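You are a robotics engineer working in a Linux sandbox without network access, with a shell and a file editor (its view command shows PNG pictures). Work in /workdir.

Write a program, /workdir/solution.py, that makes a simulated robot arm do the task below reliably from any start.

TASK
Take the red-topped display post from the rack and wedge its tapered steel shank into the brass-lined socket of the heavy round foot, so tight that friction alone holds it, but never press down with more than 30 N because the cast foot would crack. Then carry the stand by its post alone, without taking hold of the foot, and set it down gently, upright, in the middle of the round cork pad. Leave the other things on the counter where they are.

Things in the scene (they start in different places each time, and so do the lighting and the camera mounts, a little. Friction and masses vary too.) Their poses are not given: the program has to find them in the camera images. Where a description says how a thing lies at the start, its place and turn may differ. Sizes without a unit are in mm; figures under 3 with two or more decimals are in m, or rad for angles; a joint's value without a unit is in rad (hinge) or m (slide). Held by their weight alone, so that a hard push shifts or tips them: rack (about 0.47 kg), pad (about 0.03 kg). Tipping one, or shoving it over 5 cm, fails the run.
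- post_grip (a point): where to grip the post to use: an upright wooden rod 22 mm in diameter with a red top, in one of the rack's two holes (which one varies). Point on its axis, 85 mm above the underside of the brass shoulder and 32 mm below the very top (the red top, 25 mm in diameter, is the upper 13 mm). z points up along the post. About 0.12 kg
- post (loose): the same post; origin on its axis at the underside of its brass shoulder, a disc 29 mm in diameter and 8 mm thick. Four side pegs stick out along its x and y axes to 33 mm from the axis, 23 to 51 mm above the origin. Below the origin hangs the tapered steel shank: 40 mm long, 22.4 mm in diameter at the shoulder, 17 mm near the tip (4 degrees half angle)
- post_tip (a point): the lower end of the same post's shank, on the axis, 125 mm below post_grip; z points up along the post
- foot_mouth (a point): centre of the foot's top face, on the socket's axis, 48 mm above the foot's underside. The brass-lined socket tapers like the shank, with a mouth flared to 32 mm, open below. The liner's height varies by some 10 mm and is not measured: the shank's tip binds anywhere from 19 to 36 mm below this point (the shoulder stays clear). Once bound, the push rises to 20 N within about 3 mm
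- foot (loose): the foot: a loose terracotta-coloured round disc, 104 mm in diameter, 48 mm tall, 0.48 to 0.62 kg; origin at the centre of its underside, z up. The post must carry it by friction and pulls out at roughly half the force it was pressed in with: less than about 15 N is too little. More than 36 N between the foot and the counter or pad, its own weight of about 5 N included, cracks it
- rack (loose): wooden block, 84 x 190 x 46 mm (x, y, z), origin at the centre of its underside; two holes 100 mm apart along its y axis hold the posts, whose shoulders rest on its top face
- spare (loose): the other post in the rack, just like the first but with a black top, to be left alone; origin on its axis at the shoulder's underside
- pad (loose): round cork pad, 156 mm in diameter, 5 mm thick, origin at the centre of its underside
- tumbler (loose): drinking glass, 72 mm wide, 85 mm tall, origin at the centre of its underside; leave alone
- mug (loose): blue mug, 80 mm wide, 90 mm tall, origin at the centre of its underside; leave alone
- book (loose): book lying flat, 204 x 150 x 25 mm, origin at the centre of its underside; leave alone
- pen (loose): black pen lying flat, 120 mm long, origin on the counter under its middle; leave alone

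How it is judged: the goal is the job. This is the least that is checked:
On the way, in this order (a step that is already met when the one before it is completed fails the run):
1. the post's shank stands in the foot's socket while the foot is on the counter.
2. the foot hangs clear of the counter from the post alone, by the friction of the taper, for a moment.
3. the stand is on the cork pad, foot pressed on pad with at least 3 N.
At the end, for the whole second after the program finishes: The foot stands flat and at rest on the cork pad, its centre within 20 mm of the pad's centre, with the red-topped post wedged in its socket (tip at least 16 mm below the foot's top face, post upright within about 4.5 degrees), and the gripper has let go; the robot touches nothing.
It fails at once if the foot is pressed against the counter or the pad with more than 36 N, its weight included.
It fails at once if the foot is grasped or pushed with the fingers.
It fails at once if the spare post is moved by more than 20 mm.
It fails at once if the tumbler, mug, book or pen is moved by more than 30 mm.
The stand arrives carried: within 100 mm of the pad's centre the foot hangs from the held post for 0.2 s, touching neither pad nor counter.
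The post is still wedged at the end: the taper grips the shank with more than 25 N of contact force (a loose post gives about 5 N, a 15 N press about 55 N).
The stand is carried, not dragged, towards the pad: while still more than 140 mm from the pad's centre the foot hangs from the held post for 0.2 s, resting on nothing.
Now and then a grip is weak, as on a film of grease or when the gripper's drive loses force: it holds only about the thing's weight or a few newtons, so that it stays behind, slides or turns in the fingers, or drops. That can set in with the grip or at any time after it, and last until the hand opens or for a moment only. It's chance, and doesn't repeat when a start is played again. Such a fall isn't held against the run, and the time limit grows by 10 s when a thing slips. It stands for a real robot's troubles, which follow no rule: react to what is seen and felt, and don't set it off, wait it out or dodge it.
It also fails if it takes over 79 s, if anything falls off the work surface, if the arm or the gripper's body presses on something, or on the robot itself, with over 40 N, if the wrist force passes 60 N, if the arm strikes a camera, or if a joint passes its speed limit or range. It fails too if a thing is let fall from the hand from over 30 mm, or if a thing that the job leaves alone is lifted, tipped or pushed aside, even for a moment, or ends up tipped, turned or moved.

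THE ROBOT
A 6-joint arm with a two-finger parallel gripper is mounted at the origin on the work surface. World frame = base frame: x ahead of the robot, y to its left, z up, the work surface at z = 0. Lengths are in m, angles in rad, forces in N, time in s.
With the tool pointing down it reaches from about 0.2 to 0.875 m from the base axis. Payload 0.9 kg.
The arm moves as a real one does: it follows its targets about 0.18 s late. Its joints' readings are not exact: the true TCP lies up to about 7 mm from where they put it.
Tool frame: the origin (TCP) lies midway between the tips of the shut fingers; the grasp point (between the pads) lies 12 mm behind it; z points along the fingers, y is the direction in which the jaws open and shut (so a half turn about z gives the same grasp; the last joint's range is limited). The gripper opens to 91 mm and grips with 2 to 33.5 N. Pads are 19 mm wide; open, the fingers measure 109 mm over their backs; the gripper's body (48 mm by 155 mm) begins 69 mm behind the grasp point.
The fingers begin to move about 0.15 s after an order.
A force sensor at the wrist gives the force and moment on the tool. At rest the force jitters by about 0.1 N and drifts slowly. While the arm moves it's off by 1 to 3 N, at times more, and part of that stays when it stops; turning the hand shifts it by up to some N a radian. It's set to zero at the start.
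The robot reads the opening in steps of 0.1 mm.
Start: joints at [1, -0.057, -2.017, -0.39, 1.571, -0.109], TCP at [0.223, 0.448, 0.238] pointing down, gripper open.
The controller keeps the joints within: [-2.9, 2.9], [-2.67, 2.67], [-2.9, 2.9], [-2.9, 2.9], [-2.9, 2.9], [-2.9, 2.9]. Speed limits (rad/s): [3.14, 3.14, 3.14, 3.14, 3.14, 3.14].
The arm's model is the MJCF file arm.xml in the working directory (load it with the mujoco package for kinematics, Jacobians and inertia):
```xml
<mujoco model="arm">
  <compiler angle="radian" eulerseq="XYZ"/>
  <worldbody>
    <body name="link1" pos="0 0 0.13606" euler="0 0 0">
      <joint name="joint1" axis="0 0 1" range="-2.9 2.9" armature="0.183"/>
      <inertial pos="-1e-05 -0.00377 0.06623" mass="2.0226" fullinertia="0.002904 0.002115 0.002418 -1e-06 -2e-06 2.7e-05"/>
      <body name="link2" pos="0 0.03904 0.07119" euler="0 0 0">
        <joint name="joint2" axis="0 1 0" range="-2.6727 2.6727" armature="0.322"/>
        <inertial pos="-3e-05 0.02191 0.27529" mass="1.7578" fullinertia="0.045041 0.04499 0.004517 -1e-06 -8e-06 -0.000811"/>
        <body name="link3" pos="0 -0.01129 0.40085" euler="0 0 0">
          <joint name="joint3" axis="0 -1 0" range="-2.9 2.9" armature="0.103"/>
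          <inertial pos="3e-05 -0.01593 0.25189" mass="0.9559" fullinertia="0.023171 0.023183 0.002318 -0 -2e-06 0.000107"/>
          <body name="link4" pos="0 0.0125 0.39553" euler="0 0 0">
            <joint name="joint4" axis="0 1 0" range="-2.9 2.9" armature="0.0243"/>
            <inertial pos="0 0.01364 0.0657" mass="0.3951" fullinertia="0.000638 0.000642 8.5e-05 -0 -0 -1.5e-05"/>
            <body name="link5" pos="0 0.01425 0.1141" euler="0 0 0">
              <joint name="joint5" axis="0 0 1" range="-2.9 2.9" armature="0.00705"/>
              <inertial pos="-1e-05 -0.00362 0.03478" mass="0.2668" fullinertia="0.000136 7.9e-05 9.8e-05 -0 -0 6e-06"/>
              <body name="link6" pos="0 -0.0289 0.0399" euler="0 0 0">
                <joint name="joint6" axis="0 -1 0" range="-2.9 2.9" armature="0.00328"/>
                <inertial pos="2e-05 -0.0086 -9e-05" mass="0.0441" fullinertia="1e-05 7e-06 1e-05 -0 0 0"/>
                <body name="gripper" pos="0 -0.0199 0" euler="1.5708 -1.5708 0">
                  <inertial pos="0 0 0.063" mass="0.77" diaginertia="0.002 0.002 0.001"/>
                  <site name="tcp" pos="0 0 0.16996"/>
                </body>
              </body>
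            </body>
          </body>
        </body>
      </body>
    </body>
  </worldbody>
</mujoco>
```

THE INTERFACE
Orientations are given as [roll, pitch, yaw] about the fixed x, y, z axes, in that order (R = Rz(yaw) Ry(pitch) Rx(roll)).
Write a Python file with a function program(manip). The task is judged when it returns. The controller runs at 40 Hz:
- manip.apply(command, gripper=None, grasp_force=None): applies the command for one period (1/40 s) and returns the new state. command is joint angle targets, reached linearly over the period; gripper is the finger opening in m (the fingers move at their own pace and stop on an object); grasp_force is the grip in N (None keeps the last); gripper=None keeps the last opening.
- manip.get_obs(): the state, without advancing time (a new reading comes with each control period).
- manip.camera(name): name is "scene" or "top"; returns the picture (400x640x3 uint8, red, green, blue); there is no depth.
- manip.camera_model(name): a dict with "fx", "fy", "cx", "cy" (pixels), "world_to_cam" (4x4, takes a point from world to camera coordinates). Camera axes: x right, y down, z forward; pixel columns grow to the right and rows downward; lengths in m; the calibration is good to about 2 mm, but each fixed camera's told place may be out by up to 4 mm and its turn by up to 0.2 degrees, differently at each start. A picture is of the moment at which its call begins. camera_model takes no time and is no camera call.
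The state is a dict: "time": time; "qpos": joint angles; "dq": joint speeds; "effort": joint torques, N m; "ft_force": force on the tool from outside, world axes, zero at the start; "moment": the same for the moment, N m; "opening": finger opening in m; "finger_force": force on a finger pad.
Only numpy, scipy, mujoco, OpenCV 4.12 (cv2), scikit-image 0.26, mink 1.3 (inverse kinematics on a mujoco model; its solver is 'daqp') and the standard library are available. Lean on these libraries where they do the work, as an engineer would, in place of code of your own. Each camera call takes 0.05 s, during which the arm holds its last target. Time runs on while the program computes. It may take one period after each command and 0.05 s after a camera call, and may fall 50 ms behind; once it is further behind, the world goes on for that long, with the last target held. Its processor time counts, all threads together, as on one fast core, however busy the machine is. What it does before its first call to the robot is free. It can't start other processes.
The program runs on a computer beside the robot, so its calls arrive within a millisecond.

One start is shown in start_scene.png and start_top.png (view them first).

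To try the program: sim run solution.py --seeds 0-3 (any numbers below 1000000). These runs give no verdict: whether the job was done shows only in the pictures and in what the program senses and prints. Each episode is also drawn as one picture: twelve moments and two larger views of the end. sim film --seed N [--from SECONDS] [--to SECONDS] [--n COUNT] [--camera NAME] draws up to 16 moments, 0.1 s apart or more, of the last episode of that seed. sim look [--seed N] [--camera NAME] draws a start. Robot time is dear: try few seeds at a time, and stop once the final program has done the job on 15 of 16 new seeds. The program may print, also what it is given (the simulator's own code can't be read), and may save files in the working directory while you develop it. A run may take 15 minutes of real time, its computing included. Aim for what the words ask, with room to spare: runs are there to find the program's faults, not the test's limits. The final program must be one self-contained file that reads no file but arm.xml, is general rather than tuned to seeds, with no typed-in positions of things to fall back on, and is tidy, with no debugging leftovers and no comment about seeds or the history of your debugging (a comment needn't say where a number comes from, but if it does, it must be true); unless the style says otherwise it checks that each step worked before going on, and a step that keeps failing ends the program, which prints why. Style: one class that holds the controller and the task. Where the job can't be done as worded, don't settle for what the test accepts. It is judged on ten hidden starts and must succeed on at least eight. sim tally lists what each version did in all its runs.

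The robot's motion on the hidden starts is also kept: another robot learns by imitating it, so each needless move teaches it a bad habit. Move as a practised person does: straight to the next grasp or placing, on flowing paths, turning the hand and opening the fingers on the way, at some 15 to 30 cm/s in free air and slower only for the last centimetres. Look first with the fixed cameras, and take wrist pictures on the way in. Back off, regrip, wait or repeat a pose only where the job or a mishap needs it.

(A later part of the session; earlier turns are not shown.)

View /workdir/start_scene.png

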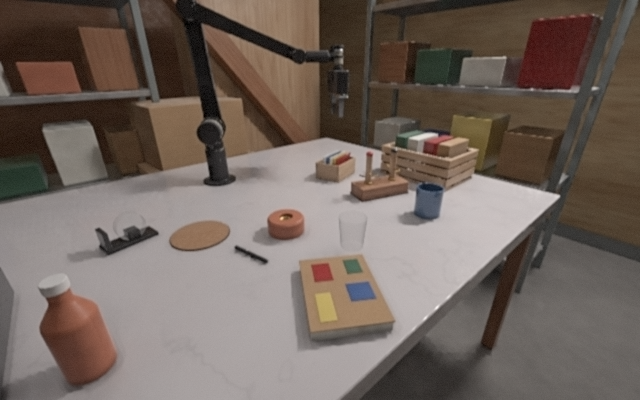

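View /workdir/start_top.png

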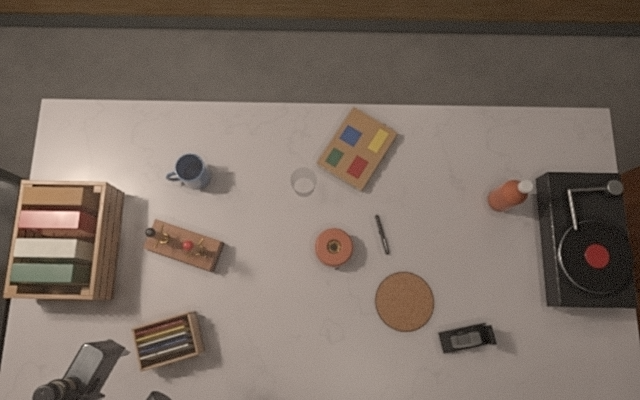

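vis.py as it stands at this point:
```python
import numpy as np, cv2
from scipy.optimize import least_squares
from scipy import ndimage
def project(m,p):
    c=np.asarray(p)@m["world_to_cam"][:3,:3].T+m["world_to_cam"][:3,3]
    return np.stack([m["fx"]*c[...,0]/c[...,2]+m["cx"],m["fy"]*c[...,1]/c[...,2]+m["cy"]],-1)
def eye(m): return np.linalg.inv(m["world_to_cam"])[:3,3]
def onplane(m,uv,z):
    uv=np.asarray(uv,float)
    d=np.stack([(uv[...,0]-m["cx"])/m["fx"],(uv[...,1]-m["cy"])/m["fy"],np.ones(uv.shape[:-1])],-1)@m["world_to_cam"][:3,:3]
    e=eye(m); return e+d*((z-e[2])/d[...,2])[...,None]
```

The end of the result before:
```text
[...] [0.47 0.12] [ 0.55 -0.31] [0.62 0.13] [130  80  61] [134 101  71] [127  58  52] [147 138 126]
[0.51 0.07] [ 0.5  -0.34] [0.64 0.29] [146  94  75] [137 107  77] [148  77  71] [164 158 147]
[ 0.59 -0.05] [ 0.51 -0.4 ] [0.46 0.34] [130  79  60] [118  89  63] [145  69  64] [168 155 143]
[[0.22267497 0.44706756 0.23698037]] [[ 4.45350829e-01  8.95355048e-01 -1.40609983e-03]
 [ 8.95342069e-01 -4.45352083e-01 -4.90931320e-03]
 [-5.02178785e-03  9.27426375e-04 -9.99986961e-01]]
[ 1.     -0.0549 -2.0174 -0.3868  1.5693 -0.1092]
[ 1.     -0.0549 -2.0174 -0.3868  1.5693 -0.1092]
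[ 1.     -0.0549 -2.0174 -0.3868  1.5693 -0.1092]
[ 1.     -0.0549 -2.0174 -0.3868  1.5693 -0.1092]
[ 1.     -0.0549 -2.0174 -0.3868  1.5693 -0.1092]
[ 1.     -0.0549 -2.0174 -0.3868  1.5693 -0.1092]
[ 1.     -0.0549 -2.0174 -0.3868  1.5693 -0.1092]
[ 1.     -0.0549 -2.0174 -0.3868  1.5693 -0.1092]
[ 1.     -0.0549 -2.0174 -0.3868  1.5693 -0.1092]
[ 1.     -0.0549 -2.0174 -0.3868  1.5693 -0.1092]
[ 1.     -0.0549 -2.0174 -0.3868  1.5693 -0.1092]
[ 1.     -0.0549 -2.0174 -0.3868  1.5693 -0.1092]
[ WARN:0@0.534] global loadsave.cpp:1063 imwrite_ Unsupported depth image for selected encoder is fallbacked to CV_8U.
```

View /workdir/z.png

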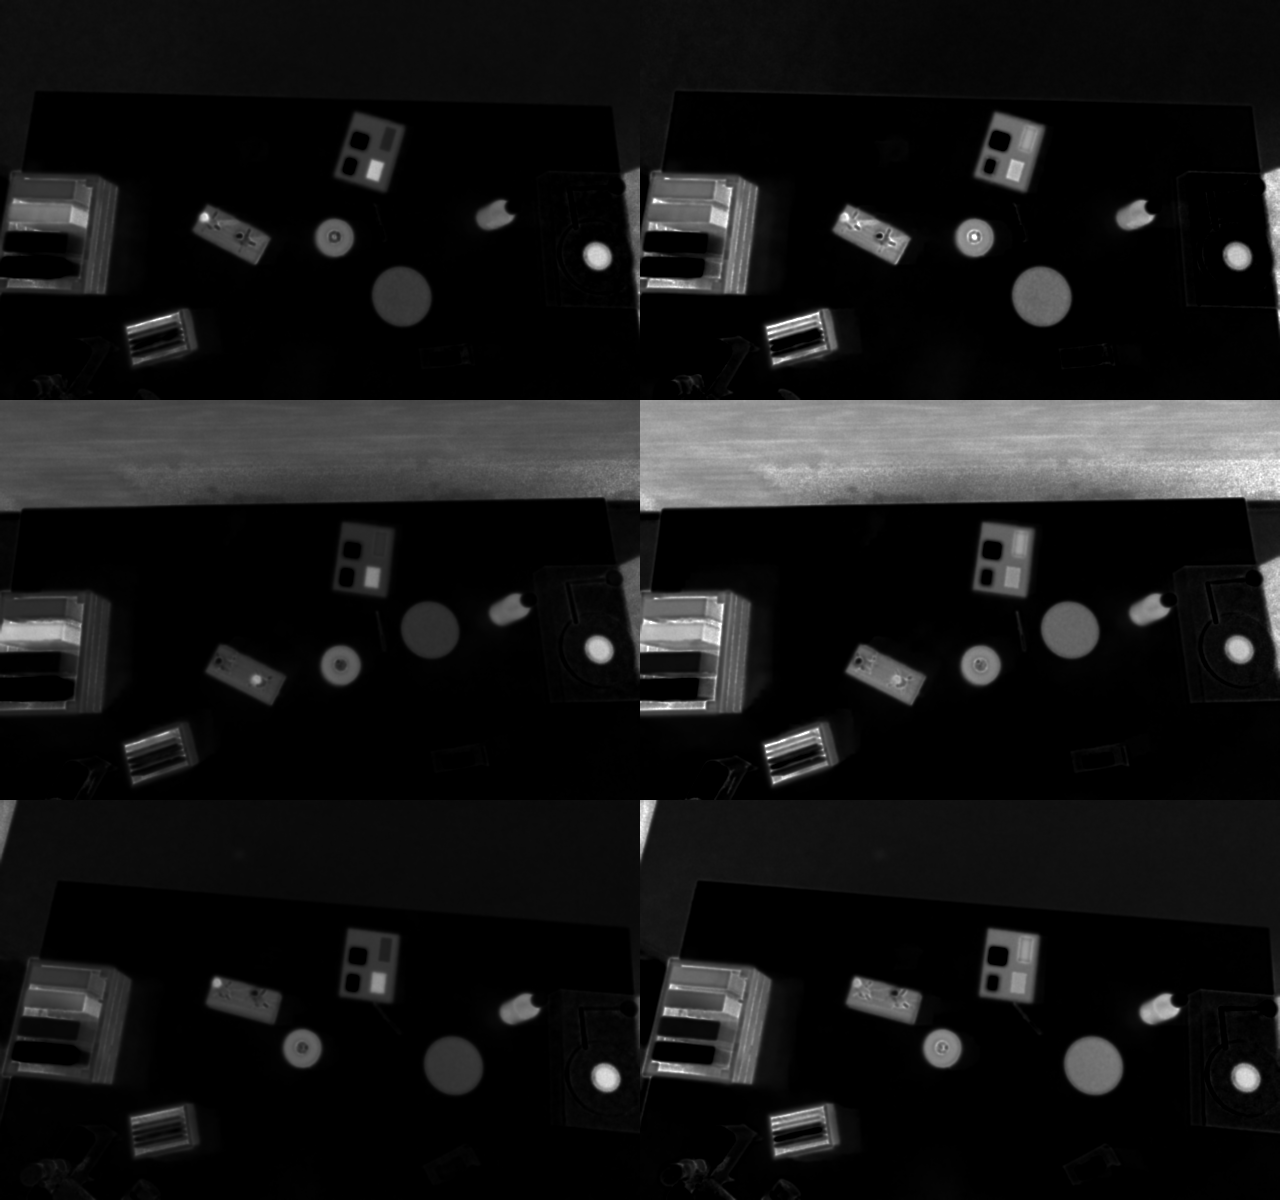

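```bash
cd /workdir; cat >> vis.py <<'E'
STEP=.002
def plan(im,m,z,lo=(.15,-.65),n=(360,650),step=STEP):
    T=m["world_to_cam"]; K=np.array([[m["fx"],0,m["cx"]],[0,m["fy"],m["cy"]],[0,0,1]])
    H=K@T[:3]@np.array([[0,step,lo[0]],[step,0,lo[1]],[0,0,z],[0,0,1]])
    return cv2.warpPerspective(im,H,(n[1],n[0]),flags=cv2.INTER_LINEAR|cv2.WARP_INVERSE_MAP,borderMode=cv2.BORDER_REPLICATE)
def ring(a,b,size):
    k=int(size/STEP); r=np.hypot(*np.mgrid[-k:k+1,-k:k+1])*STEP
    return ((r>=a)&(r<=b)).astype(np.float32)
def best(s,off=0):
    i=np.unravel_index(np.argmax(s),s.shape); return np.array((.15,-.65))+(np.array(i)+off)*STEP,s[i]
def sample(im,m,p):
    uv=project(m,p); return ndimage.map_coordinates(im,[uv[...,1],uv[...,0]],order=1)
def rim(im,m,c,z,r,span,sign=-1,drop=0):
    a=np.linspace(0,2*np.pi,72,endpoint=False); u=np.c_[np.cos(a),np.sin(a)]
    rs=r+np.arange(-span,span,.00025); e=eye(m); k=(e[2]-z)/(e[2]-z+drop)
    for _ in range(2):
        p=np.dstack([c+u[:,None]*rs[:,None],np.full((72,len(rs)),z)])
        g=sign*ndimage.gaussian_filter1d(sample(im,m,p),6,axis=1,order=1,mode="nearest")
        found=rs[g.argmax(1)]
        side=np.maximum(0,r*(k-1)+u@((e[:2]-c)*(1-k)))
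        f=least_squares(lambda x:(found-side-x[2]-u@x[:2])*1e3,[0,0,r],loss="cauchy",f_scale=.7,x_scale=1e-3)
        c=c+f.x[:2]
    return c,f.x[2],np.median(abs(f.fun))
def detect(im,m):
    im=im.astype(np.float32); w=np.median(plan(im,m,0)[::4,::4].reshape(-1,3),0); im=im/w
    R,G,B=cv2.split(cv2.GaussianBlur(im,(0,0),.7)); red=np.log((R+.03)/(G+.03)); warm=np.log((R+.03)/(B+.03))
    t=ring(.017,.052,.066); s=cv2.matchTemplate(plan(red,m,.048),t,cv2.TM_CCOEFF_NORMED); foot,sf=best(s,len(t)//2)
    t=ring(0,.078,.094); s=cv2.matchTemplate(plan(warm,m,.005),t,cv2.TM_CCOEFF_NORMED); pad,sp=best(s,len(t)//2)
    f1=rim(R-G,m,foot,.048,.052,.008,drop=0); f2=rim(R-G,m,f1[0],.048,.052,.008,drop=.048); f3=rim(red,m,f1[0],.048,.018,.006,1)
    p1=rim(R-B,m,pad,.005,.078,.008)
    P=cv2.GaussianBlur(plan(R-G,m,.157),(0,0),1.5); k=ring(.017,.02,.02).astype(np.uint8)
    s=P-cv2.dilate(P,k); cap,sc=best(s); i=((cap-(.15,-.65))/STEP).round().astype(int); s[i[0]-10:i[0]+10,i[1]-10:i[1]+10]=0
    c1=rim(R-G,m,cap,.157,.0125,.005)
    a=np.linspace(0,2*np.pi,360); pts=np.c_[c1[0]+.1*np.c_[np.cos(a),np.sin(a)],a*0+.157]
    v=sample(cv2.GaussianBlur(R,(0,0),2),m,pts); sp_=pts[v.argmin(),:2]; c2=rim(R,m,sp_,.157,.0125,.005,1)
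    return dict(foot=f1[0],pad=p1[0],cap=c1[0],spare=c2[0],info=(np.round([sf,sp,sc,s.max()],2),(np.r_[f1[1:],f2[0]-f1[0],f2[1:],f3[0]-f1[0],f3[1:],p1[1],c1[1:],np.linalg.norm(c1[0]-c2[0])]*[1e3,1,1e3,1e3,1e3,1,1e3,1e3,1e3,1,1e3,1e3,1,1e3]).round(1)))
E
cat > t2.py <<'E'
import pickle,time
from vis import *
np.set_printoptions(linewidth=200,suppress=True)
for k in range(12):
    d=pickle.load(open(f"data/g{k}.pkl","rb")); t=time.process_time(); r=detect(d["top"][0],d["top_m"]); t=time.process_time()-t; r2=detect(d["top"][1],d["top_m"])
    print(r["foot"].round(2),r["pad"].round(2),r["cap"].round(2),*r["info"],((r["cap"]-r2["cap"])*1e3).round(1),round(t,2))
E
python3 t2.py
```

```text
[ 0.54 -0.04] [ 0.39 -0.22] [0.56 0.29] [0.9  0.97 0.28 0.06] [ 51.1   0.4   2.1  -0.7  49.6   0.4   1.5  -0.8  16.    0.3  79.7  11.3   0.2 100.5] [0.  0.2] 0.07
[0.55 0.09] [ 0.54 -0.24] [0.6  0.31] [0.9  0.97 0.29 0.11] [50.9  0.3  1.7  1.3 49.4  0.5  0.9 -0.7 14.8  0.4 79.4 11.6  0.3 99.2] [ 0.1 -0. ] 0.06
[ 0.6  -0.12] [ 0.53 -0.39] [0.45 0.19] [0.87 0.96 0.24 0.05] [51.5  0.5  3.3 -1.8 49.   0.7  1.3 -1.4 15.7  0.2 80.2 11.5  0.2 98.9] [0.1 0.2] 0.06
[ 0.45 -0.03] [ 0.47 -0.23] [0.43 0.39] [0.88 0.97 0.27 0.02] [50.5  0.2  0.7 -0.6 49.9  0.2  0.4 -0.6 15.3  0.3 79.1 11.6  0.3 99.4] [-0.1  0.1] 0.05
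[ 0.59 -0.02] [ 0.45 -0.23] [0.59 0.28] [0.91 0.97 0.28 0.03] [ 50.8   0.4   2.5  -0.5  49.    0.4   2.2  -0.7  16.1   0.4  79.3  11.1   0.2 100.3] [ 0.  -0.1] 0.06
[0.64 0.05] [ 0.47 -0.45] [0.58 0.2 ] [0.88 0.97 0.28 0.04] [51.4  0.4  3.6  0.3 49.1  0.6  1.8 -0.8 15.2  0.3 79.7 11.4  0.1 98.1] [ 0. -0.] 0.05
[ 0.48 -0.06] [ 0.58 -0.31] [0.44 0.15] [0.92 0.97 0.18 0.04] [51.2  0.3  1.2 -0.8 50.3  0.4  1.  -0.6 14.9  0.2 79.8 11.2  0.2 99. ] [-0.  0.] 0.05
[0.47 0.11] [ 0.53 -0.17] [0.51 0.44] [0.89 0.97 0.34 0.05] [ 50.9   0.3   1.2   1.1  49.9   0.4   0.8   1.2  15.8   0.6  79.5  11.9   0.3 100.3] [-0.  0.] 0.05
[0.43 0.04] [ 0.48 -0.3 ] [0.54 0.38] [0.89 0.97 0.27 0.09] [50.9  0.1  0.1 -0.  50.8  0.2  0.4 -0.1 15.1  0.4 80.1 11.6  0.2 98.3] [0.2 0. ] 0.06
[0.47 0.12] [ 0.55 -0.31] [0.63 0.13] [0.89 0.96 0.23 0.03] [50.7  0.3  0.9  0.9 50.   0.5  0.2  0.5 15.6  0.4 80.2 11.4  0.3 99.2] [ 0.  -0.2] 0.06
[0.51 0.07] [ 0.5  -0.34] [0.64 0.29] [0.91 0.97 0.22 0.03] [ 50.8   0.3   1.6   0.7  49.7   0.3   0.9  -1.   15.3   0.2  79.4  11.4   0.4 102.9] [-0.3 -0.1] 0.06
[ 0.59 -0.05] [ 0.51 -0.4 ] [0.46 0.34] [0.89 0.97 0.21 0.04] [50.8  0.3  2.6 -0.6 48.9  0.7  1.5 -0.6 15.9  0.4 79.5 11.5  0.3 98.6] [ 0.  -0.1] 0.06
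```

```bash
cd /workdir; cat > rig.py <<'E'
import mujoco, mink, pickle, os
DT=1/40
class Rig:
    def __init__(s,manip):
        s.m=manip; s.model=mujoco.MjModel.from_xml_path("arm.xml"); s.cfg=mink.Configuration(s.model); s.fkc=mink.Configuration(s.model)
        s.task=mink.FrameTask("tcp","site",1.,1.); s.obs=manip.get_obs(); s.cfg.update(s.obs["qpos"])
        T=s.fk(); s.pose=np.r_[T[:3,3],np.arctan2(T[1,0],T[0,0])]; s.strokes=[]; s.log=[]; s.pics=[]; s.g=None; s.gf=None
    def fk(s):
        s.fkc.update(s.obs["qpos"]); return s.fkc.get_transform_frame_to_world("tcp","site").as_matrix()
    def step(s,d=0):
        s.pose=s.pose+d
        s.task.set_target(mink.SE3.from_rotation_and_translation(mink.SO3.from_rpy_radians(np.pi,0,s.pose[3]),s.pose[:3]))
        for _ in range(2): s.cfg.integrate_inplace(mink.solve_ik(s.cfg,[s.task],1.,"daqp",1e-8),1.)
        s.obs=s.m.apply(s.cfg.q,s.g,s.gf); o=s.obs
        s.log.append(np.r_[o["time"],s.pose[:3],s.fk()[:3,3],o["ft_force"],o["moment"],o["opening"],o["finger_force"]])
    def go(s,p,T):
        a=s.pose.copy(); n=int(T/DT)
        for i in range(1,n+1):
            u=i/n; s.step(a+(np.array(p)-a)*u**3*(10-15*u+6*u*u)-s.pose)
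    def wait(s,T):
        for _ in range(int(T/DT)): s.step()
    def pic(s,tag):
        s.pics.append(dict(tag=tag,T=s.fk(),obs=s.obs,scene=s.m.camera("scene"),top=s.m.camera("top")))
E
cat > e1b.py <<'E'
def program(manip):
    r=Rig(manip); M={n:manip.camera_model(n) for n in("scene","top")}; r.pic("start"); d=detect(r.pics[0]["top"],M["top"])
    try:
        v=eye(M["scene"])[:2]-d["cap"]; yaw=np.arctan2(v[1],v[0])+np.pi/2
        r.g=.06; r.go([*d["cap"],.18,yaw],1.8); r.wait(.4); r.pic("hover")
        r.go([*d["cap"],.119,yaw],.8); r.wait(.4); r.pic("down")
        r.g=0; r.gf=33; r.wait(1.); r.pic("shut")
        r.go([*d["cap"],.185,yaw],1.); r.wait(.4); r.pic("up")
        r.go([*d["foot"],.185,yaw],1.6); r.wait(.4); r.pic("over")
        r.go([*d["foot"],.167,yaw],.5); r.wait(.4); r.pic("near"); f0=r.obs["ft_force"]
        for i in range(240):
            f=r.obs["ft_force"]-f0
            r.step(np.r_[0,0,-np.clip((21-f[2])*.0003,-.005,.01)*DT,0])
            if f[2]>20: break
        r.wait(.3); r.pic("pressed")
        r.go(r.pose+[0,0,.03,0],1.); r.wait(.4); r.pic("lift")
        r.go([*d["pad"],*r.pose[2:]],1.8); r.wait(.4); r.pic("pad"); f0=r.obs["ft_force"]
        for i in range(120):
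            r.step(np.r_[0,0,-.012*DT,0])
            if (r.obs["ft_force"]-f0)[2]>3: break
        r.wait(.4); r.g=.06; r.wait(.6); r.go(r.pose+[0,0,.07,0],.8)
    finally:
        k=len([f for f in os.listdir("data") if f.startswith("e")])
        pickle.dump(dict(M=M,d=d,log=np.array(r.log),pics=r.pics),open(f"data/e{k}.pkl","wb"))
E
cat vis.py rig.py e1b.py > e1.py; sim run e1.py --seeds 0-0; ls pics; python3 -c "import matplotlib"
```

```text
seed 0: ran (25.65 s)
  peaks (forces smoothed over 0.04 s; joint_speed as a share of its limit): {'wrist_N': 6.32, 'joint_speed': 0.21}
seed 0 drawn, picture: /workdir/pics/film_13_0.png
1 run
film_13_0.png
Traceback (most recent call last):
  File "<string>", line 1, in <module>
    import matplotlib
ModuleNotFoundError: No module named 'matplotlib'
```

View /workdir/pics/film_13_0.png

```bash
cd /workdir; cat > show.py <<'E'
import pickle,sys
from vis import *
np.set_printoptions(linewidth=220,suppress=True,precision=2)
e=pickle.load(open(f"data/e{sys.argv[1]}.pkl","rb")); L=e["log"]
for l in L[::int(sys.argv[2])]: print("%.2f"%l[0],(l[1:4]*1e3).round(1),((l[4:7]-l[1:4])*1e3).round(1),l[7:10],(l[10:13]*1e3).round(),"%.1f %.1f"%(l[13]*1e3,l[14]))
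rows=[]
for n in("scene","top"):
    ims=[]
    for p in e["pics"][1:7]:
        u,v=project(e["M"][n],p["T"][:3,3]).round().astype(int); im=np.pad(p[n],((100,100),(100,100),(0,0)))
        ims.append(cv2.resize(im[v+40:v+160,u+68:u+132],None,fx=5,fy=5,interpolation=cv2.INTER_CUBIC))
    rows.append(np.hstack(ims))
cv2.imwrite("z.png",np.vstack(rows)[...,::-1])
E
python3 show.py 0 6
```

View /workdir/z.png

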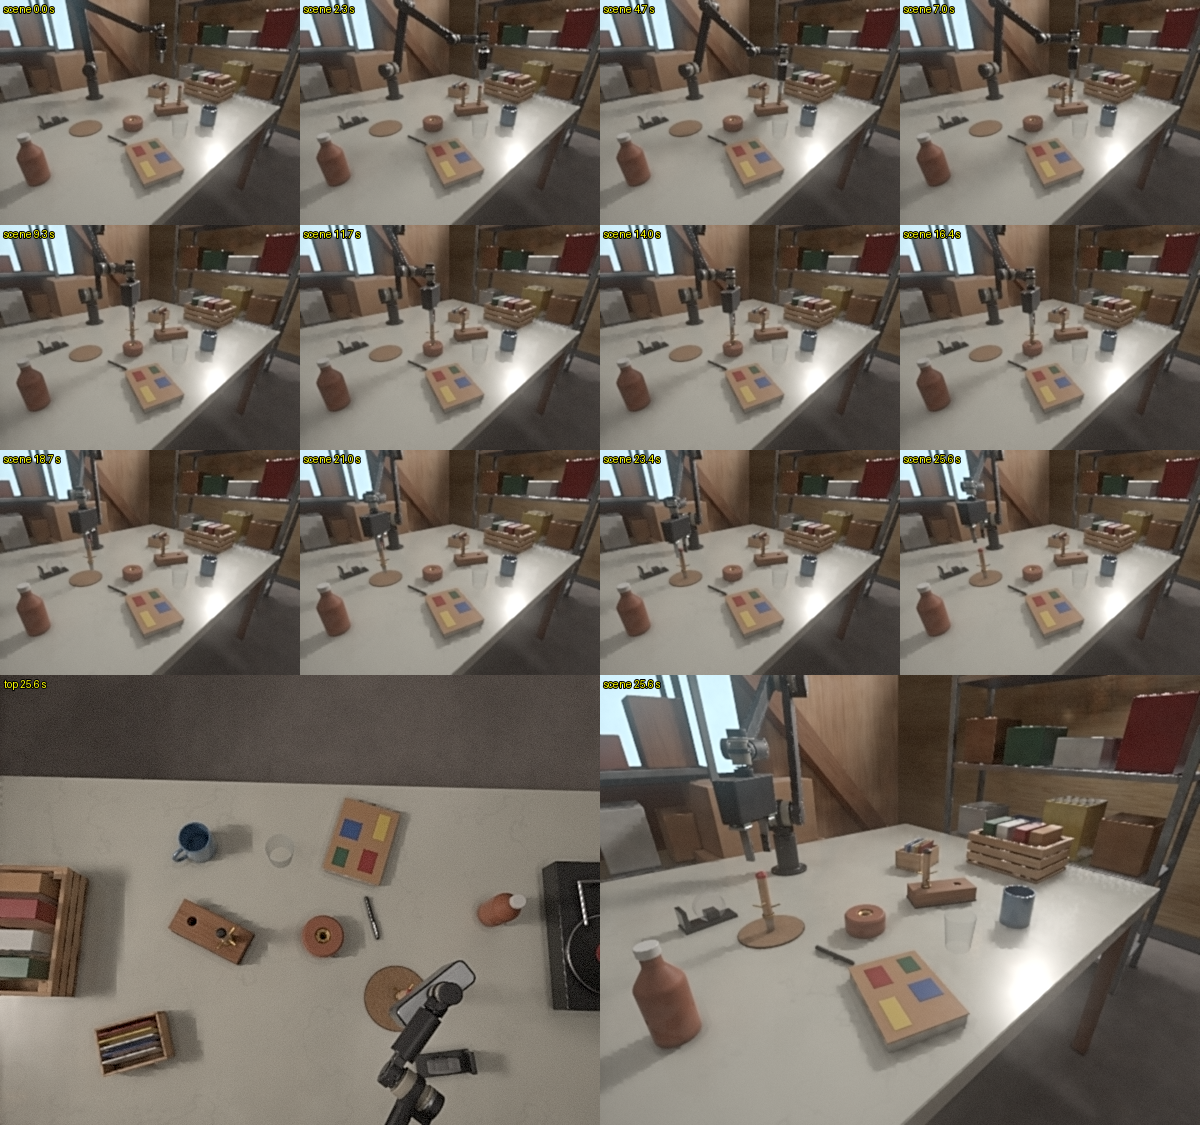

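```text
0.12 [222.7 447.1 237. ] [-0.  0.  0.] [ 0.04 -0.04  0.03] [ 6. -0.  4.] 91.2 0.0
0.28 [225.4 445.8 236.5] [-2.3  1.9  0.9] [-0.06 -0.25 -0.08] [ -5.   6. -12.] 90.1 0.0
0.42 [237.6 439.9 234.5] [-12.5   6.8   2.4] [-0.73  0.02  0.2 ] [-1. 29.  1.] 71.4 0.0
0.57 [263.  427.9 230.2] [-25.5  12.7   5.2] [-0.92  0.89 -0.68] [17. 31. -0.] 60.6 0.0
0.72 [301.1 409.7 223.8] [-39.5  19.5   7.4] [-0.59 -0.32  0.01] [19. 10.  3.] 60.0 0.0
0.88 [348.8 387.  215.8] [-51.9  24.6   7.8] [ 0.09 -0.05 -0.55] [ 10.  11. -10.] 60.0 0.0
1.02 [401.3 362.  207. ] [-58.8  28.3   8.8] [2.34 0.44 0.02] [ -9. -37.  -4.] 60.0 0.0
1.18 [452.8 337.5 198.4] [-59.5  29.    9.1] [ 1.96 -0.95 -0.01] [-15. -65. -19.] 60.0 0.0
1.32 [497.8 316.1 190.8] [-53.2  25.1   8.3] [ 1.77 -0.67 -0.25] [-32. -85. -11.] 60.0 0.0
1.48 [531.9 299.9 185.1] [-41.5  18.    6.4] [ 3.15 -0.99 -0.02] [ -49. -116.  -23.] 60.0 0.0
1.62 [552.7 289.9 181.6] [-27.6  10.6   3.8] [ 3.86 -0.86  0.41] [ -58. -139.  -17.] 60.0 0.0
1.77 [561.2 285.9 180.2] [-13.6   4.3   1.7] [ 3.76 -1.15 -0.43] [ -60. -144.  -30.] 60.0 0.0
1.93 [562.2 285.4 180. ] [-3.9  0.9  0.5] [ 4.34 -1.44 -0.3 ] [ -56. -141.  -23.] 60.0 0.0
2.08 [562.2 285.4 180. ] [-0.9  0.3  0.2] [ 3.64 -1.37 -0.41] [ -48. -129.  -32.] 60.0 0.0
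2.23 [562.2 285.4 180. ] [-0.3  0.3  0.1] [ 3.4  -1.21 -0.39] [ -48. -127.  -19.] 60.0 0.0
2.48 [562.2 285.4 179.6] [-0.1  0.2  0.5] [ 3.4  -1.3  -0.52] [ -50. -117.  -18.] 60.0 0.0
2.62 [562.2 285.4 171.5] [0.3 0.2 7.8] [ 3.56 -1.54 -0.3 ] [ -50. -107.  -22.] 60.0 0.0
2.77 [562.2 285.4 153.1] [ 1.1  0.5 19.3] [ 3.81 -1.19 -0.17] [ -52. -115.  -24.] 60.0 0.0
2.92 [562.2 285.4 132.8] [ 0.5  0.2 22.1] [ 4.23 -1.57 -0.13] [ -61. -125.  -33.] 60.0 0.0
3.08 [562.2 285.4 120.8] [ 0. -0. 15.] [ 3.85 -1.07 -0.07] [ -54. -127.  -29.] 60.0 0.0
3.23 [562.2 285.4 119. ] [-0.2 -0.1  4.7] [ 3.57 -1.89 -0.04] [ -64. -111.  -32.] 60.0 0.0
3.38 [562.2 285.4 119. ] [ 0.1 -0.   1.2] [ 3.35 -1.7  -0.13] [ -53. -117.  -27.] 60.0 0.0
3.52 [562.2 285.4 119. ] [0.2 0.  0.5] [ 3.38 -1.38 -0.04] [ -49. -103.  -20.] 60.0 0.0
3.77 [562.2 285.4 119. ] [0.1 0.  0.2] [ 3.29 -1.44 -0.07] [ -59. -115.  -26.] 60.0 0.0
3.92 [562.2 285.4 119. ] [ 0.  -0.   0.1] [ 3.25 -1.44 -0.1 ] [ -59. -108.  -33.] 54.0 0.0
4.08 [562.2 285.4 119. ] [ 0.1 -0.   0. ] [ 3.52 -1.6   0.12] [-108. -169.  -29.] 32.8 0.3
4.22 [562.2 285.4 119. ] [ 0.1 -0.3 -0.1] [ 3.81 -1.73 -0.19] [-144. -214.  -23.] 22.8 32.9
4.38 [562.2 285.4 119. ] [ 0.1 -0.3 -0.1] [ 3.85 -1.67 -0.16] [-145. -208.  -25.] 22.8 32.9
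4.53 [562.2 285.4 119. ] [ 0.1 -0.3 -0.1] [ 3.78 -1.58 -0.17] [-154. -208.  -29.] 22.8 32.9
4.67 [562.2 285.4 119. ] [ 0.1 -0.3 -0.1] [ 3.77 -1.62 -0.26] [-147. -209.  -28.] 22.8 32.9
4.92 [562.2 285.4 120.1] [ 0.1 -0.3 -1.1] [ 3.76 -1.72 -0.22] [-150. -208.  -31.] 22.8 32.9
5.08 [562.2 285.4 127.7] [-0.4 -0.6 -8.7] [ 4.86 -1.93 -0.85] [-118. -434.  -31.] 22.8 32.9
5.22 [562.2 285.4 142.9] [ -1.7  -0.8 -18.4] [ 4.01 -1.88 -1.53] [ -48. -142.  -25.] 22.8 32.9
5.38 [562.2 285.4 161.1] [ -0.8  -0.1 -21.1] [ 3.51 -1.24 -1.27] [ -46. -124.  -20.] 22.8 32.9
5.53 [562.2 285.4 176.3] [ -0.    0.1 -18. ] [ 3.56 -1.8  -0.68] [ -58. -124.  -17.] 22.8 32.9
5.67 [562.2 285.4 183.9] [  0.2   0.1 -10.4] [ 3.95 -1.61 -0.7 ] [ -57. -123.  -35.] 22.8 32.9
5.83 [562.2 285.4 185. ] [ 0.1  0.1 -3.2] [ 3.57 -1.5  -1.07] [ -52. -122.  -28.] 22.8 32.9
5.97 [562.2 285.4 185. ] [-0.1 -0.  -0.9] [ 3.72 -1.64 -1.14] [ -58. -127.  -22.] 22.8 32.9
6.12 [562.2 285.4 185. ] [-0.1 -0.  -0.5] [ 3.64 -1.37 -1.46] [ -46. -127.  -29.] 22.8 32.9
6.38 [562.2 285.1 185. ] [-0.   0.3 -0.1] [ 3.84 -1.34 -1.55] [ -57. -137.  -24.] 22.8 32.9
6.53 [561.6 278.2 185. ] [0.5 7.2 0.5] [ 3.56 -1.63 -1.66] [ -58. -120.  -20.] 22.8 32.9
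6.67 [559.9 257.1 185. ] [ 1.  23.3  1.1] [ 3.62 -0.86 -1.02] [  -2. -128.  -24.] 22.8 32.9
6.83 [556.9 220.2 185. ] [ 2.8 38.8  0.6] [ 4.23 -1.   -1.2 ] [   8. -126.  -34.] 22.8 32.9
6.97 [552.8 170.6 185. ] [ 4.7 52.7  0.5] [ 3.65 -0.79 -0.77] [   5. -121.  -26.] 22.8 32.9
7.12 [548.2 114.6 185. ] [ 6.2 61.5  0.8] [3.44 0.03 0.41] [ 115. -152.  -61.] 22.8 32.9
7.28 [543.7  59.9 185. ] [ 6.5 61.9  0.7] [ 3.52 -1.89 -1.76] [ -63. -128.  -36.] 22.8 32.9
7.42 [539.9  14.  185. ] [ 6.1 52.8  0.7] [ 3.08 -1.38 -1.1 ] [ -34. -128.  -23.] 22.8 32.9
7.58 [537.3 -17.8 185. ] [ 4.4 37.2  0.6] [ 3.98 -1.73 -2.08] [ -85. -121.  -19.] 22.8 32.9
7.72 [536.  -33.8 185. ] [ 2.3 20.   0.6] [ 3.18 -1.66 -1.82] [-100. -120.  -32.] 22.8 32.9
7.88 [535.7 -37.3 185. ] [0.8 6.1 0.4] [ 3.76 -1.63 -0.95] [ -90. -112.  -34.] 22.8 32.9
8.03 [535.7 -37.3 185. ] [0.1 1.  0.2] [ 3.57 -1.62 -1.31] [ -63. -119.  -24.] 22.8 32.9
8.18 [535.7 -37.3 185. ] [0.  0.3 0.1] [ 3.71 -1.28 -1.15] [ -50. -127.  -28.] 22.8 32.9
8.43 [535.7 -37.3 185. ] [0.1 0.6 0.1] [ 3.59 -1.46 -1.05] [ -46. -128.  -25.] 22.8 32.9
8.57 [535.7 -37.3 180.8] [0.2 0.7 4.2] [ 3.65 -1.46 -1.1 ] [ -47. -130.  -29.] 22.8 32.9
8.72 [535.7 -37.3 171.2] [ 0.4  0.4 10.4] [ 3.94 -1.46 -0.61] [ -59. -125.  -24.] 22.8 32.9
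8.88 [535.7 -37.3 167. ] [-0.1  0.3  6.1] [ 3.44 -1.44 -1.76] [ -56. -114.  -15.] 22.8 32.9
9.03 [535.7 -37.3 167. ] [-0.2  0.1  1.4] [ 3.3  -1.84 -1.17] [ -62. -106.  -23.] 22.8 32.9
9.18 [535.7 -37.3 167. ] [0.  0.1 0.4] [ 3.37 -1.69 -1.12] [ -53. -119.  -31.] 22.8 32.9
9.43 [535.7 -37.3 166.8] [0.1 0.2 0.3] [ 3.42 -1.65 -1.05] [ -52. -115.  -20.] 22.8 32.9
9.57 [535.7 -37.3 165.9] [0.1 0.2 0.9] [ 3.46 -1.66 -1.13] [ -46. -121.  -26.] 22.8 32.9
9.72 [535.7 -37.3 165. ] [0.  0.1 1. ] [ 3.41 -1.87 -1.26] [ -67. -121.  -22.] 22.8 32.9
9.88 [535.7 -37.3 164. ] [0.  0.1 1.1] [ 3.51 -1.73 -1.  ] [ -61. -121.  -20.] 22.8 32.9
10.03 [535.7 -37.3 163.1] [0.  0.  1.1] [ 3.35 -1.69 -1.26] [ -59. -106.  -22.] 22.8 32.9
10.18 [535.7 -37.3 162.1] [0.  0.  1.1] [ 3.67 -1.53 -0.97] [ -56. -120.  -23.] 22.8 32.9
10.32 [535.7 -37.3 161.2] [0.  0.  1.1] [ 3.68 -1.65 -0.94] [ -49. -121.  -22.] 22.8 32.9
10.47 [535.7 -37.3 160.2] [ 0.  -0.   1.1] [ 3.74 -1.48 -1.05] [ -54. -124.  -27.] 22.8 32.9
10.62 [535.7 -37.3 159.3] [ 0.  -0.   1.1] [ 3.66 -1.54 -0.97] [ -49. -125.  -18.] 22.8 32.9
10.78 [535.7 -37.3 158.4] [ 0.  -0.   1.1] [ 3.47 -1.53 -0.9 ] [ -41. -117.  -31.] 22.8 32.9
10.93 [535.7 -37.3 157.4] [ 0.  -0.   1.1] [ 3.54 -1.49 -1.13] [ -43. -121.  -21.] 22.8 32.9
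11.07 [535.7 -37.3 156.5] [ 0.  -0.   1.1] [ 3.48 -1.42 -1.37] [ -49. -123.  -21.] 22.8 32.9
11.22 [535.7 -37.3 155.5] [ 0.  -0.   1.1] [ 3.48 -1.52 -1.32] [ -58. -111.  -29.] 22.8 32.9
11.38 [535.7 -37.3 154.6] [-0.  -0.   1.1] [ 3.25 -1.68 -1.39] [ -59. -109.  -26.] 22.8 32.9
11.53 [535.7 -37.3 153.6] [-0.  -0.   1.1] [ 3.37 -1.51 -1.43] [ -52. -118.  -26.] 22.8 32.9
11.68 [535.7 -37.3 152.6] [-0.  -0.   1.1] [ 3.43 -1.66 -1.19] [ -52. -115.  -31.] 22.8 32.9
11.82 [535.7 -37.3 151.7] [-0.  -0.   1.1] [ 3.63 -1.5  -1.16] [ -50. -133.  -36.] 22.8 32.9
11.97 [535.7 -37.3 150.7] [-0.  -0.   1.1] [ 3.9  -1.64 -1.39] [ -50. -121.  -32.] 22.8 32.9
12.12 [535.7 -37.3 149.8] [-0.  -0.   1.1] [ 3.89 -1.61 -1.27] [ -51. -134.  -21.] 22.8 32.9
12.28 [535.7 -37.3 148.8] [ 0.  -0.   1.1] [ 3.51 -1.31 -1.32] [ -50. -127.  -31.] 22.8 32.9
12.43 [535.7 -37.3 147.9] [ 0.  -0.   1.1] [ 3.49 -1.27 -1.3 ] [ -45. -127.  -19.] 22.8 32.9
12.57 [535.7 -37.3 146.9] [ 0.  -0.   1.1] [ 3.79 -1.25 -1.08] [ -52. -148.  -38.] 22.8 32.9
12.72 [535.7 -37.3 146. ] [ 0.  -0.   1.1] [ 3.79 -1.33 -1.08] [ -54. -151.  -30.] 22.8 32.9
12.88 [535.7 -37.3 145. ] [ 0.1 -0.   1.1] [ 3.86 -1.36 -1.03] [ -68. -172.  -29.] 22.8 32.9
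13.03 [535.7 -37.3 144.1] [ 0.1 -0.   1.2] [ 4.05 -1.79 -1.04] [ -65. -199.  -27.] 22.8 32.9
13.18 [535.7 -37.3 143.1] [ 0.1 -0.1  1.2] [ 4.02 -1.5  -0.92] [ -68. -202.  -25.] 22.8 32.9
13.32 [535.7 -37.3 142.2] [ 0.1 -0.1  1.2] [ 3.89 -1.88 -1.03] [ -79. -231.  -29.] 22.8 32.9
13.47 [535.7 -37.3 141.3] [ 0.1 -0.2  1.2] [ 3.61 -1.56 -0.92] [ -81. -245.  -21.] 22.8 32.9
13.62 [535.7 -37.3 140.3] [ 0.1 -0.2  1.2] [ 3.91 -1.73 -1.06] [ -92. -276.  -31.] 22.8 32.9
13.78 [535.7 -37.3 139.4] [ 0.1 -0.2  1.2] [ 4.25 -1.71 -0.9 ] [ -90. -309.  -27.] 22.8 32.9
13.93 [535.7 -37.3 138.4] [ 0.1 -0.2  1.2] [ 4.19 -1.71 -0.73] [ -87. -336.  -29.] 22.8 32.9
14.07 [535.7 -37.3 137.5] [ 0.1 -0.3  1.2] [ 4.34 -1.42 -0.71] [ -82. -351.  -23.] 22.8 32.9
14.22 [535.7 -37.3 136.6] [ 0.1 -0.3  1.2] [ 4.41 -1.41 -0.68] [ -93. -386.  -19.] 22.8 32.9
14.38 [535.7 -37.3 135.7] [ 0.2 -0.3  1.3] [ 4.52 -1.72 -0.51] [-106. -426.  -25.] 22.8 32.9
14.53 [535.7 -37.3 134.7] [ 0.2 -0.3  1.3] [ 4.62 -1.75 -0.24] [-114. -431.  -23.] 22.8 32.9
14.68 [535.7 -37.3 133.8] [ 0.2 -0.3  1.3] [ 4.74 -1.72 -0.36] [-114. -447.  -25.] 22.8 32.9
14.82 [535.7 -37.3 132.9] [ 0.2 -0.3  1.4] [ 4.63 -1.68  0.19] [-111. -441.  -24.] 22.8 32.9
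14.97 [535.7 -37.3 132. ] [ 0.3 -0.3  1.5] [ 4.54 -1.65  0.86] [-106. -390.  -16.] 22.8 32.9
15.12 [535.7 -37.3 131.2] [ 0.4 -0.3  1.6] [ 4.09 -1.66  2.11] [ -89. -299.  -29.] 22.8 32.9
15.28 [535.7 -37.3 130.4] [ 0.6 -0.3  1.8] [ 3.98 -1.82  3.4 ] [ -79. -198.  -21.] 22.8 32.9
15.43 [535.7 -37.3 129.8] [ 0.7 -0.3  1.8] [ 3.69 -1.82  5.03] [-58. -79. -29.] 22.8 33.0
15.57 [535.7 -37.3 129.8] [ 0.9 -0.3  1.6] [ 3.11 -1.9   6.14] [-31.  38. -14.] 22.8 33.0
15.82 [535.7 -37.3 129.9] [ 0.9 -0.3  1.5] [ 3.1  -1.74  6.14] [-28.  78. -26.] 22.8 33.0
15.97 [535.7 -37.3 131.6] [ 0.9 -0.3 -0.2] [ 3.05 -1.64  6.21] [-37.  67. -22.] 22.8 33.0
16.12 [535.7 -37.3 136.9] [ 0.2 -0.4 -5.5] [ 5.76 -2.05  2.63] [-137. -628.    0.] 22.8 33.0
16.27 [535.7 -37.3 144.8] [ -3.3   0.5 -13.1] [ 4.13 -1.9  -4.01] [ -66. -258.  -25.] 22.8 32.9
16.43 [535.7 -37.3 152.8] [ -2.8   1.  -12.9] [ 1.73 -1.66 -1.68] [ 18. 300. -33.] 22.8 32.9
16.57 [535.7 -37.3 158.1] [-1.1  1.5 -8.2] [ 2.14 -1.07 -1.38] [ -2. 280. -27.] 22.8 32.9
16.73 [535.7 -37.3 159.8] [ 0.6  1.2 -2.6] [ 3.63 -1.1  -1.13] [ -57. -137.  -26.] 22.8 32.9
16.88 [535.7 -37.3 159.8] [ 0.5  1.7 -0.3] [ 3.82 -1.52 -1.14] [ -53. -139.  -23.] 22.8 32.9
17.02 [535.7 -37.3 159.8] [ 0.2  0.9 -0.1] [ 3.62 -1.71 -1.09] [ -69. -127.  -21.] 22.8 32.9
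17.18 [535.7 -37.3 159.8] [ 0.   0.4 -0.1] [ 3.65 -1.52 -1.12] [ -53. -131.  -23.] 22.8 32.9
17.43 [535.  -38.3 159.8] [0.8 1.  0. ] [ 3.59 -1.68 -1.34] [ -55. -120.  -18.] 22.8 32.9
17.57 [530.5 -43.9 159.8] [5.1 5.1 1.1] [ 3.63 -1.29 -1.62] [ -39. -148.  -24.] 22.8 32.9
17.73 [520.4 -56.4 159.8] [10.4 12.2  0.8] [ 3.34 -0.93 -1.4 ] [ -27. -136.  -27.] 22.8 32.9
17.88 [504.7 -76.1 159.8] [16.3 19.9  0.4] [ 4.09 -0.83 -1.7 ] [ -16. -143.  -25.] 22.8 32.9
18.02 [ 484.5 -101.3  159.8] [22.1 26.9  0.7] [ 4.26 -0.15 -0.83] [  77. -243.  -30.] 22.8 33.0
18.18 [ 461.9 -129.7  159.8] [25.1 30.4  0.3] [ 3.43 -1.66 -1.84] [ -36. -131.  -32.] 22.8 32.9
18.32 [ 439.2 -158.   159.8] [25.9 31.1  0.4] [ 3.99 -1.41 -0.48] [ -59. -125.  -27.] 22.8 32.9
18.48 [ 419.  -183.3  159.8] [23.8 28.2  0.4] [ 3.76 -1.32 -1.72] [ -43. -118.  -38.] 22.8 32.9
18.62 [ 403.3 -202.9  159.8] [18.5 20.7  0.6] [ 3.02 -0.43 -1.88] [ -41. -112.  -22.] 22.8 32.9
18.77 [ 393.3 -215.5  159.8] [12.2 13.4  0.6] [ 3.7  -1.7  -0.84] [ -73. -111.  -28.] 22.8 32.9
18.93 [ 388.8 -221.1  159.8] [6.1 6.5 0.4] [ 3.84 -1.83 -1.21] [ -75. -119.  -30.] 22.8 32.9
19.07 [ 388.1 -222.   159.8] [1.8 1.8 0.2] [ 3.41 -1.93 -1.46] [ -61. -113.  -30.] 22.8 32.9
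19.23 [ 388.1 -222.   159.8] [0.4 0.3 0.1] [ 3.59 -1.22 -1.08] [ -41. -114.  -22.] 22.8 32.9
19.38 [ 388.1 -222.   159.8] [0.1 0.1 0. ] [ 3.45 -1.28 -1.42] [ -53. -124.  -30.] 22.8 32.9
19.62 [ 388.1 -222.   159.2] [0.1 0.1 0.6] [ 3.69 -1.18 -1.32] [ -52. -119.  -30.] 22.8 32.9
19.77 [ 388.1 -222.   157.4] [-0.1  0.2  2.1] [ 3.53 -1.24 -1.22] [ -47. -118.  -23.] 22.8 32.9
19.93 [ 388.1 -222.   155.6] [0.  0.1 2.6] [ 3.6  -1.46 -0.99] [ -51. -128.  -22.] 22.8 32.9
20.07 [ 388.1 -222.   153.8] [-0.   0.1  2.4] [ 3.77 -1.1  -1.18] [ -35. -117.  -31.] 22.8 32.9
20.23 [ 388.1 -222.   152. ] [0.  0.1 2.2] [ 3.39 -1.4  -1.22] [ -44. -115.  -28.] 22.8 32.9
20.38 [ 388.1 -222.   150.2] [0.  0.  2.1] [ 3.64 -1.78 -1.19] [ -57. -123.  -21.] 22.8 32.9
20.52 [ 388.1 -222.   148.4] [0. 0. 2.] [ 3.86 -1.77 -1.18] [ -65. -141.  -34.] 22.8 32.9
20.68 [ 388.1 -222.   146.6] [0. 0. 2.] [ 3.95 -1.48 -1.42] [ -48. -129.  -28.] 22.8 32.9
20.82 [ 388.1 -222.   144.8] [0. 0. 2.] [ 3.5  -1.57 -0.98] [ -47. -116.  -29.] 22.8 32.9
20.98 [ 388.1 -222.   143. ] [ 0. -0.  2.] [ 3.66 -1.52 -1.3 ] [ -39. -123.  -37.] 22.8 32.9
21.12 [ 388.1 -222.   141.2] [ 0. -0.  2.] [ 3.57 -1.4  -1.05] [ -49. -117.  -29.] 22.8 32.9
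21.27 [ 388.1 -222.   139.4] [ 0. -0.  2.] [ 3.61 -1.25 -0.9 ] [ -40. -114.  -27.] 22.8 32.9
21.43 [ 388.1 -222.   137.6] [ 0. -0.  2.] [ 3.78 -1.09 -1.04] [ -39. -117.  -29.] 22.8 32.9
21.57 [ 388.1 -222.   135.8] [ 0. -0.  2.] [ 3.67 -1.15 -1.4 ] [ -52. -125.  -33.] 22.8 32.9
21.73 [ 388.1 -222.   134. ] [ 0. -0.  2.] [ 3.66 -1.36 -1.21] [ -41. -118.  -25.] 22.8 32.9
21.88 [ 388.1 -222.   132.2] [ 0. -0.  2.] [ 3.62 -1.55 -1.12] [ -50. -117.  -29.] 22.8 32.9
22.02 [ 388.1 -222.   130.4] [ 0. -0.  2.] [ 3.49 -1.32 -1.07] [ -44. -114.  -34.] 22.8 32.9
22.18 [ 388.1 -222.   128.6] [ 0. -0.  2.] [ 3.54 -1.5  -1.2 ] [ -55. -127.  -29.] 22.8 32.9
22.32 [ 388.1 -222.   126.8] [ 0. -0.  2.] [ 3.67 -1.28 -1.24] [ -45. -119.  -23.] 22.8 32.9
22.48 [ 388.1 -222.   125. ] [ 0. -0.  2.] [ 3.7  -1.34 -1.15] [ -45. -116.  -33.] 22.8 32.9
22.62 [ 388.1 -222.   123.8] [ 0.  -0.   1.4] [ 3.49 -1.63 -1.27] [ -48. -129.  -33.] 22.8 32.9
22.77 [ 388.1 -222.   123.8] [-0.   0.   0.3] [ 3.73 -1.57 -1.45] [ -56. -134.  -29.] 22.8 32.9
22.93 [ 388.1 -222.   123.8] [ 0.  -0.   0.1] [ 3.76 -1.31 -1.18] [ -43. -128.  -21.] 22.8 32.9
23.07 [ 388.1 -222.   123.8] [ 0. -0.  0.] [ 3.77 -1.52 -1.16] [ -51. -130.  -22.] 22.8 32.9
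23.23 [ 388.1 -222.   123.8] [ 0.2 -0.   0.2] [ 3.37 -1.13 -0.21] [ -43. -113.  -21.] 31.9 0.0
23.38 [ 388.1 -222.   123.8] [ 0.1 -0.2  0.2] [ 3.61 -1.26  0.02] [ -47. -116.  -25.] 53.5 0.0
23.52 [ 388.1 -222.   123.8] [ 0.1 -0.2  0.2] [ 3.53 -1.17 -0.13] [ -50. -116.  -24.] 59.7 0.0
23.68 [ 388.1 -222.   125.9] [ 0.1 -0.2 -1.9] [ 3.4  -1.49  0.03] [ -55. -107.  -33.] 60.0 0.0
23.82 [ 388.1 -222.   139.6] [ -1.    0.5 -14.2] [ 4.01 -1.32 -0.54] [ -59. -116.  -28.] 60.0 0.0
23.98 [ 388.1 -222.   162.9] [ -0.6   0.2 -24.5] [ 3.82 -1.99 -0.55] [ -57. -114.  -14.] 60.0 0.0
24.12 [ 388.1 -222.   184.1] [ -0.1  -0.2 -24.7] [ 3.9  -1.17 -0.29] [ -46. -125.  -29.] 60.0 0.0
24.27 [ 388.1 -222.   193.3] [  0.2  -0.4 -14. ] [ 3.88 -1.62  0.52] [ -54. -128.  -27.] 60.0 0.0
```

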